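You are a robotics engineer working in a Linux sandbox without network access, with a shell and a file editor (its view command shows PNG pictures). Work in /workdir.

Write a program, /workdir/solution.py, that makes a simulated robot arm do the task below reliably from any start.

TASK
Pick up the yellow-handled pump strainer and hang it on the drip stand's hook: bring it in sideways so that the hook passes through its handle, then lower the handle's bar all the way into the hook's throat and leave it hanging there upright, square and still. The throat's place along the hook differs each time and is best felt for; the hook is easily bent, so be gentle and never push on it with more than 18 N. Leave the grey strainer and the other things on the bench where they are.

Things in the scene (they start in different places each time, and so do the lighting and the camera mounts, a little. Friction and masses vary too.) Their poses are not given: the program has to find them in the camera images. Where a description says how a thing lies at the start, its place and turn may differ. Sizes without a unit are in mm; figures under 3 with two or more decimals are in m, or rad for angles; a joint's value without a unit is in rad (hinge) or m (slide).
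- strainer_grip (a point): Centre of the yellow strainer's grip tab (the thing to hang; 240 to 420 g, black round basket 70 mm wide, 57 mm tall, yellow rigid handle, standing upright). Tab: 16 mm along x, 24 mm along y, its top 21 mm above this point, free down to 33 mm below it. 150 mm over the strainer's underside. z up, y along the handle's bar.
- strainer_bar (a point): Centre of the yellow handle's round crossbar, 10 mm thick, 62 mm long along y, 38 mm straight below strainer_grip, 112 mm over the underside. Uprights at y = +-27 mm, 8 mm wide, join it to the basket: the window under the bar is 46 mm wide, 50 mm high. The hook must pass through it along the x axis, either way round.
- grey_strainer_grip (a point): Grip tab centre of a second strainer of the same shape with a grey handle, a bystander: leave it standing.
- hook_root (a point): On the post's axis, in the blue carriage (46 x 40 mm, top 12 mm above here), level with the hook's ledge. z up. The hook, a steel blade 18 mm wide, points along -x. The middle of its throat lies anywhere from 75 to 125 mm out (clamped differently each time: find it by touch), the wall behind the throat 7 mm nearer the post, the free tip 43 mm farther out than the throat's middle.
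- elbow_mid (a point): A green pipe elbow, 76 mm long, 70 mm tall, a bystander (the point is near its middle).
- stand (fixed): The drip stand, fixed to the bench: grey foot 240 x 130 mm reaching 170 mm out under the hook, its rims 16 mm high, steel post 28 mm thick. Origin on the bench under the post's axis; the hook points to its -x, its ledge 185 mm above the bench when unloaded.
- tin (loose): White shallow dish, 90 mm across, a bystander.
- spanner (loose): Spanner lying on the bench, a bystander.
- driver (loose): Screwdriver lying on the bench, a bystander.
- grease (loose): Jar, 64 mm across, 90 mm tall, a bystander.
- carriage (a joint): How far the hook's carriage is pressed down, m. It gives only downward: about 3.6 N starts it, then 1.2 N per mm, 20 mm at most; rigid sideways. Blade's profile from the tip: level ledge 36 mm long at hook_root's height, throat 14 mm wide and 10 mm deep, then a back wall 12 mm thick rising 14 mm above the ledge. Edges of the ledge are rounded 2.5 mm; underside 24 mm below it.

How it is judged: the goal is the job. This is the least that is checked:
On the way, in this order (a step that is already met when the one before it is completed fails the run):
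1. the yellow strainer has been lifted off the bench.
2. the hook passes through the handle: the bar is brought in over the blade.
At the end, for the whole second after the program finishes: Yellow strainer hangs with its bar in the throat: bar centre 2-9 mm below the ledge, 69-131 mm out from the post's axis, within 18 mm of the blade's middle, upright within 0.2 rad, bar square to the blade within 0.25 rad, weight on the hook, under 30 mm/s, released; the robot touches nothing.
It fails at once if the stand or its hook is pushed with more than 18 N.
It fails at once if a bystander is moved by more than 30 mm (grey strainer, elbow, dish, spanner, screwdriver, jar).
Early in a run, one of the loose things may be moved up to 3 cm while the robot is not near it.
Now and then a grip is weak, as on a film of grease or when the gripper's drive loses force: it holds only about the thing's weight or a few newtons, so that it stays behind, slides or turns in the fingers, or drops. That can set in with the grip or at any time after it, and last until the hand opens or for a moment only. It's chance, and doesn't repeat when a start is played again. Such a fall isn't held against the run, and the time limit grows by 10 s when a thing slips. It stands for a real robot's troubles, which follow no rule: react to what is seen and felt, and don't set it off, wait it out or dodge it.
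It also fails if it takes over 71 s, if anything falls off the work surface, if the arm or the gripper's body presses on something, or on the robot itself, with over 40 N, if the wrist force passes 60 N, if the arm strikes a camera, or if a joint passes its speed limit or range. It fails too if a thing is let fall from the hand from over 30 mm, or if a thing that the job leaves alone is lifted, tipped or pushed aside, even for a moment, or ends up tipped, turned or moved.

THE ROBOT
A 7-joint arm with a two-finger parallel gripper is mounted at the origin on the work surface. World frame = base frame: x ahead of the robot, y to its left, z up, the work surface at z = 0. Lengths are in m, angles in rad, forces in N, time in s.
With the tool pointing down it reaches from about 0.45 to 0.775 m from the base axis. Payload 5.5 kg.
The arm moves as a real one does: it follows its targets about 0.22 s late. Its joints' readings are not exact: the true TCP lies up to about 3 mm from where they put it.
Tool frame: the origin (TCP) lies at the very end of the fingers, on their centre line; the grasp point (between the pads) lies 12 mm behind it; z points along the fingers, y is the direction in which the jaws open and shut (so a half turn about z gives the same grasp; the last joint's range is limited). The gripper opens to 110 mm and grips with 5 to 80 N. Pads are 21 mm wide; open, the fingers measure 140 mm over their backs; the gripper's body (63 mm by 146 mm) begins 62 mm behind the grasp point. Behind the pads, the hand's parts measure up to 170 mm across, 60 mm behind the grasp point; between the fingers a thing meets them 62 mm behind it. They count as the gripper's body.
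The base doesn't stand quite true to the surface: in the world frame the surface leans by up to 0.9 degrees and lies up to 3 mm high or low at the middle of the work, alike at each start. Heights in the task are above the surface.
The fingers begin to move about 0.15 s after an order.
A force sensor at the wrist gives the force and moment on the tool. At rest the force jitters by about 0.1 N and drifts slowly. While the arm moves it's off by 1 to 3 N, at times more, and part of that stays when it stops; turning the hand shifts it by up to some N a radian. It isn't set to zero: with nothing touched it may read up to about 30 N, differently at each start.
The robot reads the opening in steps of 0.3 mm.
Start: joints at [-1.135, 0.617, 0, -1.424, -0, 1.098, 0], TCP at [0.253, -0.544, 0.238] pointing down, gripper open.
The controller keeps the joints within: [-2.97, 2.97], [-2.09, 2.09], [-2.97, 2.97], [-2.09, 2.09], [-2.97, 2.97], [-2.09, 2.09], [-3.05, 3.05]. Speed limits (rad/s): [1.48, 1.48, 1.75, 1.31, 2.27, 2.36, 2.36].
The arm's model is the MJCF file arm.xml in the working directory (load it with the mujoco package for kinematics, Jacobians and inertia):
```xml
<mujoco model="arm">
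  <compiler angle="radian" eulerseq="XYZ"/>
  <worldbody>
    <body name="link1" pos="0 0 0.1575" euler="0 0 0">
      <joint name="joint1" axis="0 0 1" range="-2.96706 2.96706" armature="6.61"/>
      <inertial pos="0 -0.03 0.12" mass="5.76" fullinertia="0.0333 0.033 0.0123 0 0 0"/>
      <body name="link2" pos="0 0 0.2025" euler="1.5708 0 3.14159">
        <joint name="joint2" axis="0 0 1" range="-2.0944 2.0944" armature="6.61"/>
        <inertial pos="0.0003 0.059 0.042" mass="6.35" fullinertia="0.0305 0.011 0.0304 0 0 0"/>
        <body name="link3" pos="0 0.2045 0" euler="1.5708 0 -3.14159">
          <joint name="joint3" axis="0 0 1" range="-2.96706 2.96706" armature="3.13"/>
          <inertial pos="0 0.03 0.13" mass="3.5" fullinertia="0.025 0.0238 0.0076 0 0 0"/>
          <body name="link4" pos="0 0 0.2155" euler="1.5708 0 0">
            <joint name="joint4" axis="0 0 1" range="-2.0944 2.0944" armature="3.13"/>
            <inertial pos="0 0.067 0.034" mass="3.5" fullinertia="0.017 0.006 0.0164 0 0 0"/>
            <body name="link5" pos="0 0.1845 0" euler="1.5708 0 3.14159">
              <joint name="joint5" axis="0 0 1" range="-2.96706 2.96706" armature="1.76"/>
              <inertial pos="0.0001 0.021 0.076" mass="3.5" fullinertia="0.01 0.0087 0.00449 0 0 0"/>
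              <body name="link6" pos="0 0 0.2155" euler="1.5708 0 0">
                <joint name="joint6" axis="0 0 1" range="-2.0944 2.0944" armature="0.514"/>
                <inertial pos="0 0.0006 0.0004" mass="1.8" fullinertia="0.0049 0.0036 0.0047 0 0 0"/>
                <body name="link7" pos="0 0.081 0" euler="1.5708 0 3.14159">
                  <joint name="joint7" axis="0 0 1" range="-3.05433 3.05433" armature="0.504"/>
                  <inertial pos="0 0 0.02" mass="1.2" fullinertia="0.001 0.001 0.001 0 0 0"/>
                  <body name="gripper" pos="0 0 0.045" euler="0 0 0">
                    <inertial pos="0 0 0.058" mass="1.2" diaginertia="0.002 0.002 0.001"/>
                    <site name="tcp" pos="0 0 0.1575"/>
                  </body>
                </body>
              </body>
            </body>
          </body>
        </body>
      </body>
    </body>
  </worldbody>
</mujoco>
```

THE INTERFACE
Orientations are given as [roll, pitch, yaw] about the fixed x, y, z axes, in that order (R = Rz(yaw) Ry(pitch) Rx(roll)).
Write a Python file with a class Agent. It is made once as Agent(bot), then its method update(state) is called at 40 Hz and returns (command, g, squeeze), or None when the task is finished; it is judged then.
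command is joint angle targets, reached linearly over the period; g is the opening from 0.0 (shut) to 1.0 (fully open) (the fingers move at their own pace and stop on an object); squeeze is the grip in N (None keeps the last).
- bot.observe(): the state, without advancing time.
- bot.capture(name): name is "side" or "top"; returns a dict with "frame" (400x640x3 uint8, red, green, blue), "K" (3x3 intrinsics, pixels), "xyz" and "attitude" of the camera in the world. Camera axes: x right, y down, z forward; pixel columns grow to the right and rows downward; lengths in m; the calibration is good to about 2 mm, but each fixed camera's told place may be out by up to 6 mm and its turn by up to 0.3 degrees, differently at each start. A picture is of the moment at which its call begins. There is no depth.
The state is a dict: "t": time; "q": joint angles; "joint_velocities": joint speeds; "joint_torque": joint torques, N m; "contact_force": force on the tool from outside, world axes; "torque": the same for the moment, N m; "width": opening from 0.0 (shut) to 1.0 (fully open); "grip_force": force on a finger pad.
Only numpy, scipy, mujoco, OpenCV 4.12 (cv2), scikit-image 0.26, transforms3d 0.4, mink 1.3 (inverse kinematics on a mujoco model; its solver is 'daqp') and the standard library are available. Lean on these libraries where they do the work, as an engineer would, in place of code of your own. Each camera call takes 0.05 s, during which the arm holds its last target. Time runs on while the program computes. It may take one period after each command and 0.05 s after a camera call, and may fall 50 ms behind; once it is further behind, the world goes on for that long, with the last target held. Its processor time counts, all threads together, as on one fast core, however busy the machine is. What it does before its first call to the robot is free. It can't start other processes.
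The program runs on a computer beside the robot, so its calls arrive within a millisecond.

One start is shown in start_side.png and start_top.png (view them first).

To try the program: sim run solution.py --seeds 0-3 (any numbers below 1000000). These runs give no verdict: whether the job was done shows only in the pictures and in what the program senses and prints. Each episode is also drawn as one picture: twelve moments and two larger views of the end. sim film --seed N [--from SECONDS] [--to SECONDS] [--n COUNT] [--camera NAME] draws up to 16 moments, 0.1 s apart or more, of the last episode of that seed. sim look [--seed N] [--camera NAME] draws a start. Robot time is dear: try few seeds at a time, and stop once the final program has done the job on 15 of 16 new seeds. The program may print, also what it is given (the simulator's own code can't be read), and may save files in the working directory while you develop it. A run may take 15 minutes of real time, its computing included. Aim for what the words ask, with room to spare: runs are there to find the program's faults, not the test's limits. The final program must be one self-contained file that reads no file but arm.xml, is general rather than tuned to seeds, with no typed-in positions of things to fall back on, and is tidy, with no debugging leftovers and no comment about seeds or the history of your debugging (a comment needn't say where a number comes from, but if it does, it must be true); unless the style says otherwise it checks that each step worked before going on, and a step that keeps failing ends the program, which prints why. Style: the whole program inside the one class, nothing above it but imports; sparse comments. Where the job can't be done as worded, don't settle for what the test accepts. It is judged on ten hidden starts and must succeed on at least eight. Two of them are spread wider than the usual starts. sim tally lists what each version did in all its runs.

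View /workdir/start_side.png

View /workdir/start_top.png

```bash
cd /workdir; ls -la; sim --help; nproc
```

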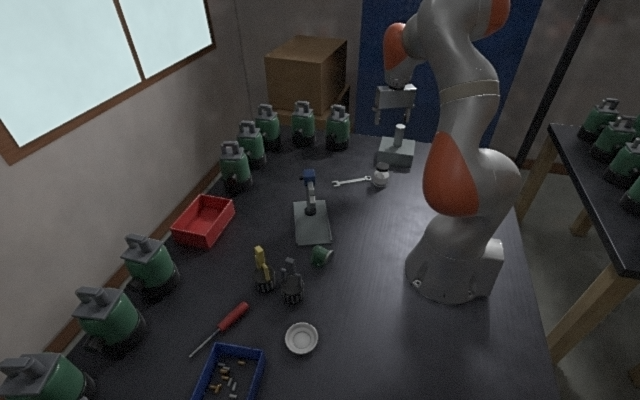

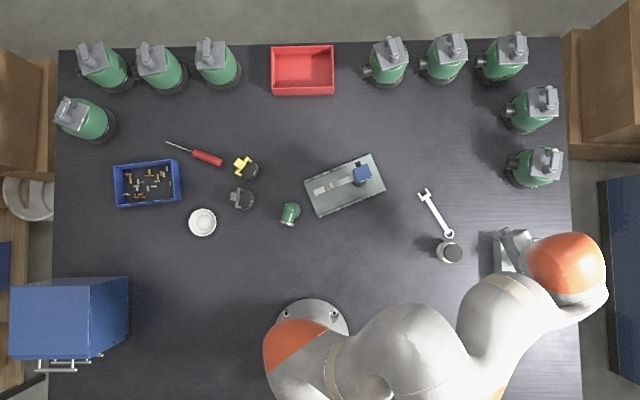

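```text
total 712
drwxr-xr-x  3 agent agent   4096 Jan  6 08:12 .
drwxr-xr-x 23 root  root    4096 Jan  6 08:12 ..
-rw-r--r--  1 agent agent   2241 Jan  1  1970 arm.xml
drwxr-xr-x  2 agent agent   4096 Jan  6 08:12 pics
-rw-r--r--  1 agent agent 356385 Jan  1  1970 start_side.png
-rw-r--r--  1 agent agent 350905 Jan  1  1970 start_top.png
usage: sim [-h] {run,look,film,tally} ...

positional arguments:
  {run,look,film,tally}

options:
  -h, --help            show this help message and exit
4
```

```bash
cd /workdir; sim run --help; sim look --help; sim film --help; ls pics
cat > grab.py <<'E'
import numpy as np, pickle, os, time
class Agent:
    def __init__(s, bot):
        d={n:[bot.capture(n) for _ in range(4)] for n in ('top','side')}
        d['state']=bot.observe()
        print(d['state'])
        for n in ('top','side'): print(n,{k:v for k,v in d[n][0].items() if k!='frame'})
        os.makedirs('data',exist_ok=True)
        pickle.dump(d,open('data/g_%d.pkl'%time.time_ns(),'wb'))
    def update(s,st): return None
E
sim run grab.py --seeds 0-1; ls data pics
python -c "
import cv2
a=cv2.imread('start_top.png')[130:250,210:400];b=cv2.imread('start_side.png')[160:320,220:360]
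cv2.imwrite('z.png',cv2.hconcat([cv2.resize(a,(1140,720),interpolation=cv2.INTER_CUBIC),cv2.resize(b,(630,720),interpolation=cv2.INTER_CUBIC)]))"
```

View /workdir/z.png

```text
usage: sim run [-h] [--seeds SEEDS] [--film] program

positional arguments:
  program

options:
  -h, --help     show this help message and exit
  --seeds SEEDS
  --film
usage: sim look [-h] [--seed SEED] [--camera CAMERA]

options:
  -h, --help       show this help message and exit
  --seed SEED
  --camera CAMERA
usage: sim film [-h] [--seed SEED] [--from START] [--to STOP] [--n N]
                [--camera CAMERA]

options:
  -h, --help       show this help message and exit
  --seed SEED
  --from START
  --to STOP
  --n N
  --camera CAMERA
seed 0: ran (1.7 s)
  peaks (forces smoothed over 0.04 s; joint_speed as a share of its limit): {'wrist_N': 0.03, 'joint_speed': 0.0}
  printed:
    {'t': 0.4, 'q': array([-1.13499896e+00,  6.17299286e-01, -2.75648733e-07, -1.42440139e+00,
           -1.95013031e-06,  1.09830054e+00,  1.22714005e-07]), 'joint_velocities': array([ 0.00116081,  0.00040359, -0.00044702,  0.00081424,  0.00049021,
           -0.00050884, -0.00094738]), 'joint_torque': array([-2.86426234e-01, -6.06103860e+01, -6.28019076e-01,  2.46208807e+01,
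           -6.37528450e-01,  2.23945296e-02, -9.24766774e-03]), 'contact_force': array([ 2.52055888,  4.5562221 , -7.53578458]), 'torque': array([ 0.16636391, -0.15521155, -0.03406262]), 'grip_force': 0.0, 'width': 0.9988235294117647}
    top {'K': array([[446.65647157,   0.        , 320.24144255],
           [  0.        , 446.65647157, 192.67850834],
           [  0.        ,   0.        ,   1.        ]]), 'xyz': array([ 0.32290922, -0.05659572,  1.42409833]), 'attitude': array([-3.03735924, -0.00743722, -1.57817667])}
    side {'K': array([[332.52344066,   0.        , 319.61288601],
           [  0.        , 332.52344066, 205.58116363],
           [  0.        ,   0.        ,   1.        ]]), 'xyz': array([0.17944929, 0.7716702 , 0.85230999]), 'attitude': array([-2.26068055, -0.00980421, -2.81112672])}
seed 1: ran (1.7 s)
  peaks (forces smoothed over 0.04 s; joint_speed as a share of its limit): {'wrist_N': 0.03, 'joint_speed': 0.0}
  printed:
    {'t': 0.4, 'q': array([-1.13499858e+00,  6.17299746e-01,  1.82725366e-06, -1.42440017e+00,
           -3.28581468e-07,  1.09829899e+00,  8.05554842e-08]), 'joint_velocities': array([-0.00019137,  0.00015627, -0.00193471, -0.00064702,  0.00135158,
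           -0.00120329,  0.00014494]), 'joint_torque': array([-2.63253069e-01, -6.06031135e+01, -6.13020956e-01,  2.46189565e+01,
           -6.30984172e-01, -4.94418320e-03, -1.43537346e-02]), 'contact_force': array([ 0.65611303, -4.50745341, -1.98706545]), 'torque': array([-0.05778476, -0.00829333,  0.00575332]), 'grip_force': 0.0, 'width': 0.9988235294117647}
    top {'K': array([[446.65647157,   0.        , 320.24144255],
           [  0.        , 446.65647157, 192.67850834],
           [  0.        ,   0.        ,   1.        ]]), 'xyz': array([ 0.3052414 , -0.04589855,  1.44495874]), 'attitude': array([-3.02909253e+00, -2.39069554e-03, -1.59088766e+00])}
    side {'K': array([[332.52344066,   0.        , 319.61288601],
           [  0.        , 332.52344066, 205.58116363],
           [  0.        ,   0.        ,   1.        ]]), 'xyz': array([0.17890503, 0.78608456, 0.86663911]), 'attitude': array([-2.26835723,  0.02225133, -2.84208083])}
2 run
data:
g_1799223257963306087.pkl
g_1799223258281671432.pkl

pics:
```

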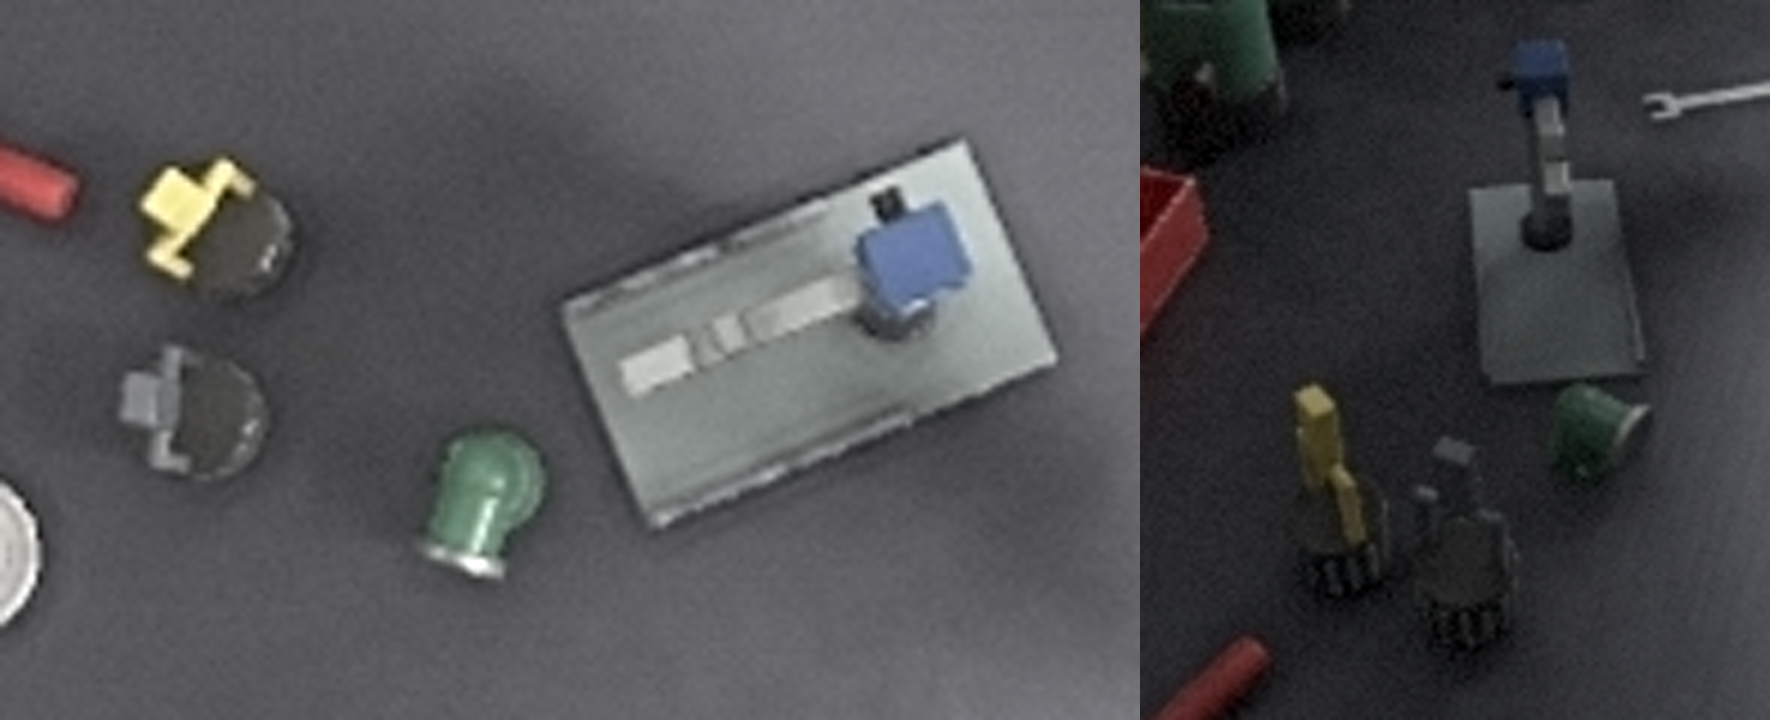

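```bash
cd /workdir; sim run grab.py --seeds 2-15 | grep -c ran; cat > ld.py <<'E'
import pickle,glob,numpy as np,cv2
D=[pickle.load(open(f,'rb')) for f in sorted(glob.glob('data/g_*.pkl'))]
def avg(d,n): return np.mean([c['frame'] for c in d[n]],0)
def sheet(ims,nc,name):
    ims=list(ims)
    while len(ims)%nc: ims.append(ims[0]*0)
    cv2.imwrite(name,np.vstack([np.hstack(ims[i:i+nc]) for i in range(0,len(ims),nc)]).clip(0,255).astype(np.uint8)[...,::-1])
E
python -c "
from ld import *
sheet([avg(d,'top')[60:320,90:550] for d in D],4,'t.png')
sheet([avg(d,'side')[100:400,100:520]*1.5 for d in D],4,'s.png')"
```

View /workdir/t.png

View /workdir/s.png

```text
14
```

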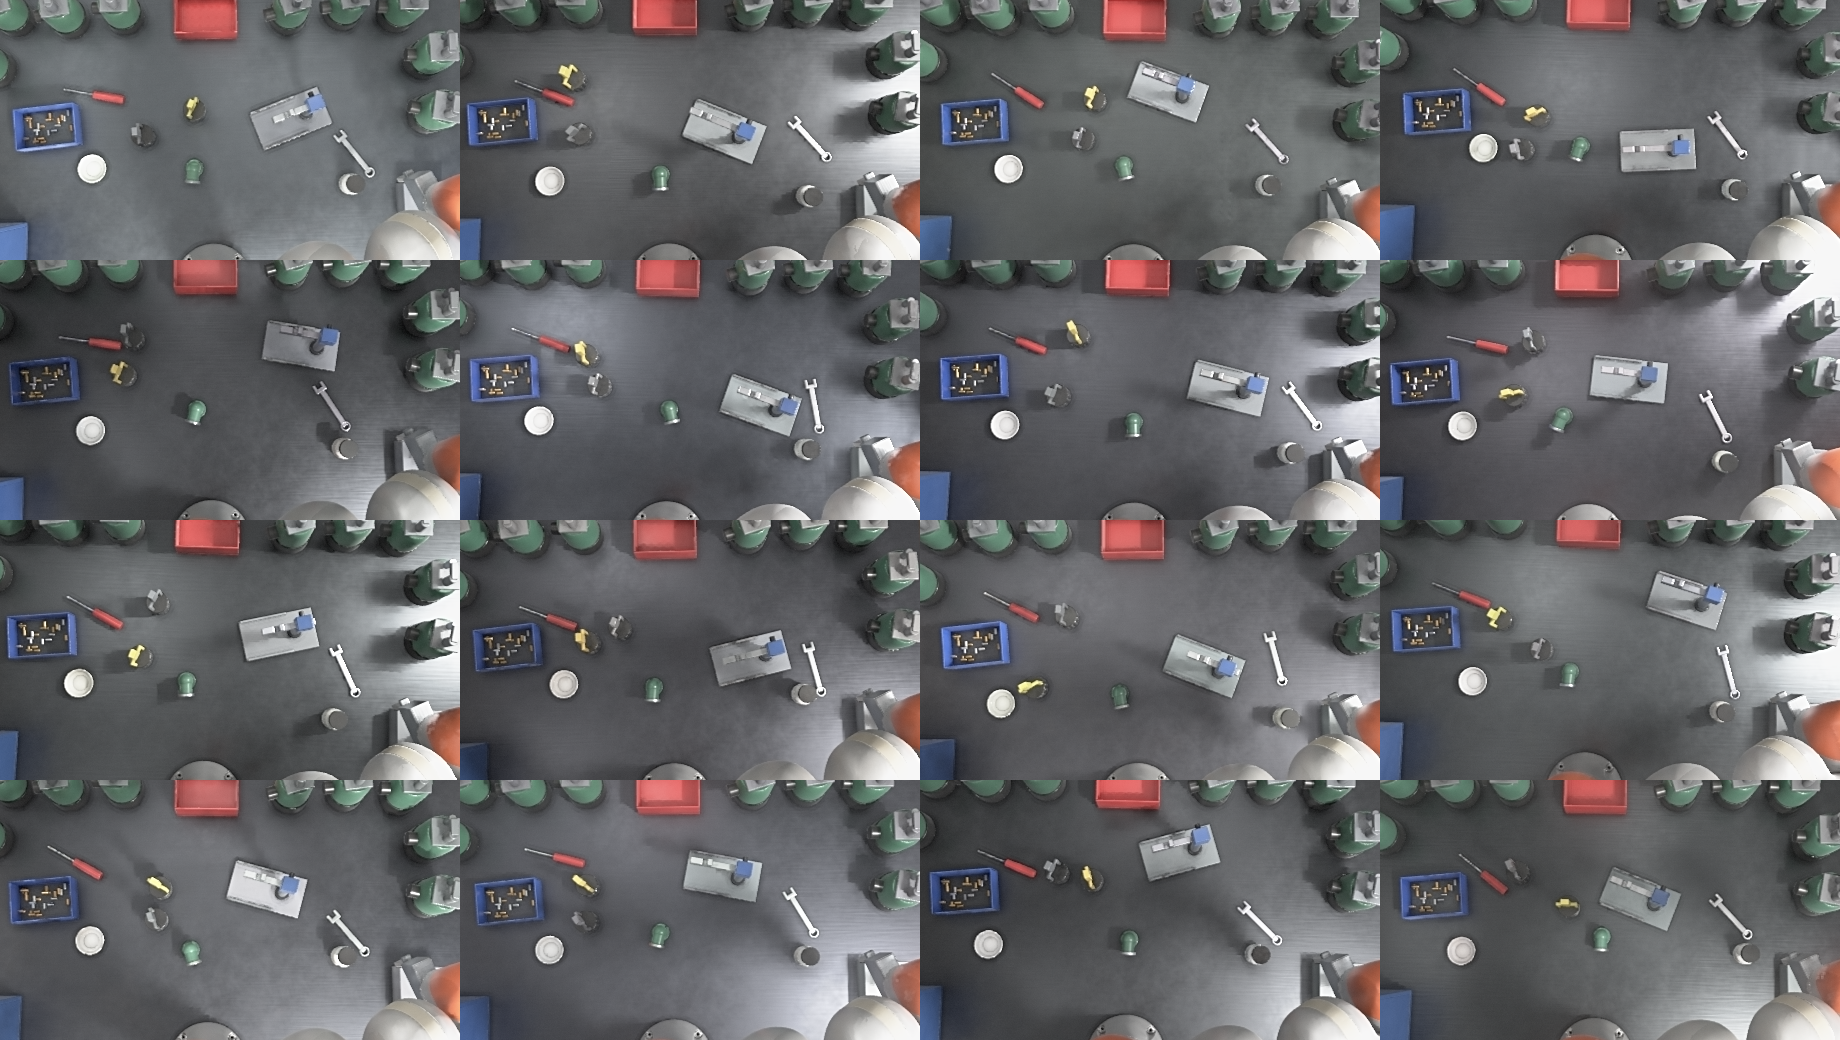

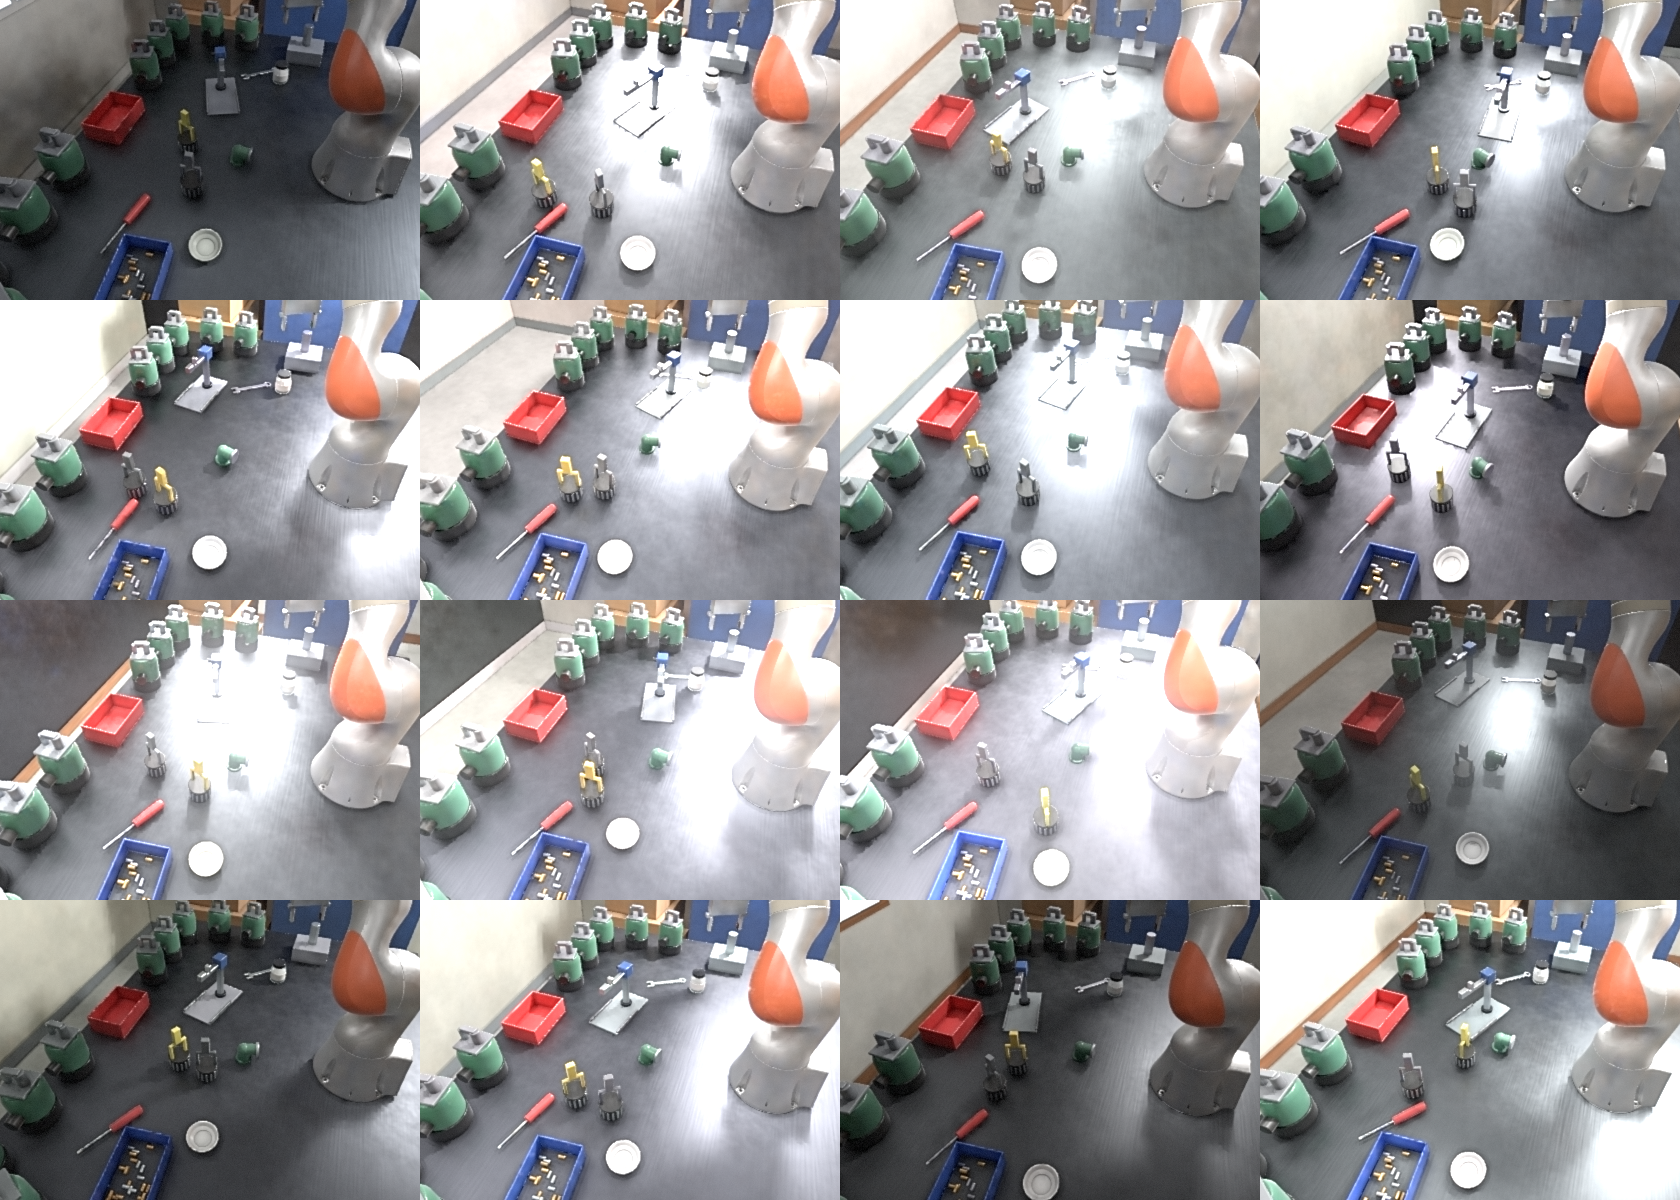

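```bash
cd /workdir; cat > zz.py <<'E'
from ld import *
from transforms3d.euler import euler2mat
def proj(c,P):
    p=(np.atleast_2d(P)-c['xyz'])@euler2mat(*c['attitude']); p=p@c['K'].T; return p[:,:2]/p[:,2:]
def back(c,uv,z):
    r=euler2mat(*c['attitude'])@np.linalg.solve(c['K'],[*uv,1]); return c['xyz']+r*(z-c['xyz'][2])/r[2]
def crop(im,uv,h,s): return cv2.resize(cv2.getRectSubPix(im.astype(np.float32),(2*h,2*h),(round(uv[0])+.5,round(uv[1])+.5)),None,fx=s,fy=s,interpolation=cv2.INTER_CUBIC)
if __name__=='__main__':
  A=[];B=[]
  for d in D:
    im=avg(d,'top');c=d['top'][0];s=d['side'][0]
    y=cv2.GaussianBlur(np.minimum(im[...,0],im[...,1])-im[...,2],(0,0),3);y[:70]=0;y[270:]=0;y[:,:120]=0;y[:,500:]=0
    v,u=np.unravel_index(y.argmax(),y.shape);P=back(c,(u,v),.14)
    A+=[crop(im,(u,v),23,5),crop(avg(d,'side'),proj(s,P-[0,0,.04])[0],38,230/76)]
    y=cv2.GaussianBlur(im[...,2]-im[...,0],(0,0),3);y[270:]=0;y[:,:280]=0;y[:,550:]=0
    v,u=np.unravel_index(y.argmax(),y.shape);Q=back(c,(u,v),.197);print(P.round(3),Q.round(3))
    B+=[crop(im,(u-20,v),55,4)]
  sheet(A,8,'t.png');sheet(B,4,'s.png')
E
python zz.py
```

View /workdir/t.png

View /workdir/s.png

```text
[0.54  0.062 0.14 ] [ 0.526 -0.296  0.197]
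[0.638 0.295 0.14 ] [ 0.455 -0.221  0.197]
[0.575 0.133 0.14 ] [ 0.592 -0.147  0.197]
[0.493 0.193 0.14 ] [ 0.397 -0.242  0.197]
[0.519 0.269 0.14 ] [ 0.6   -0.345  0.197]
[0.588 0.264 0.14 ] [ 0.421 -0.341  0.197]
[0.638 0.193 0.14 ] [ 0.478 -0.335  0.197]
[0.458 0.233 0.14 ] [ 0.512 -0.178  0.197]
[0.443 0.206 0.14 ] [ 0.541 -0.279  0.197]
[0.519 0.265 0.14 ] [ 0.467 -0.303  0.197]
[0.355 0.323 0.14 ] [ 0.403 -0.263  0.197]
[0.54 0.28 0.14] [ 0.605 -0.362  0.197]
[0.542 0.155 0.14 ] [ 0.529 -0.23   0.197]
[0.552 0.274 0.14 ] [ 0.575 -0.208  0.197]
[0.543 0.125 0.14 ] [ 0.654 -0.201  0.197]
[0.472 0.096 0.14 ] [ 0.484 -0.181  0.197]
```

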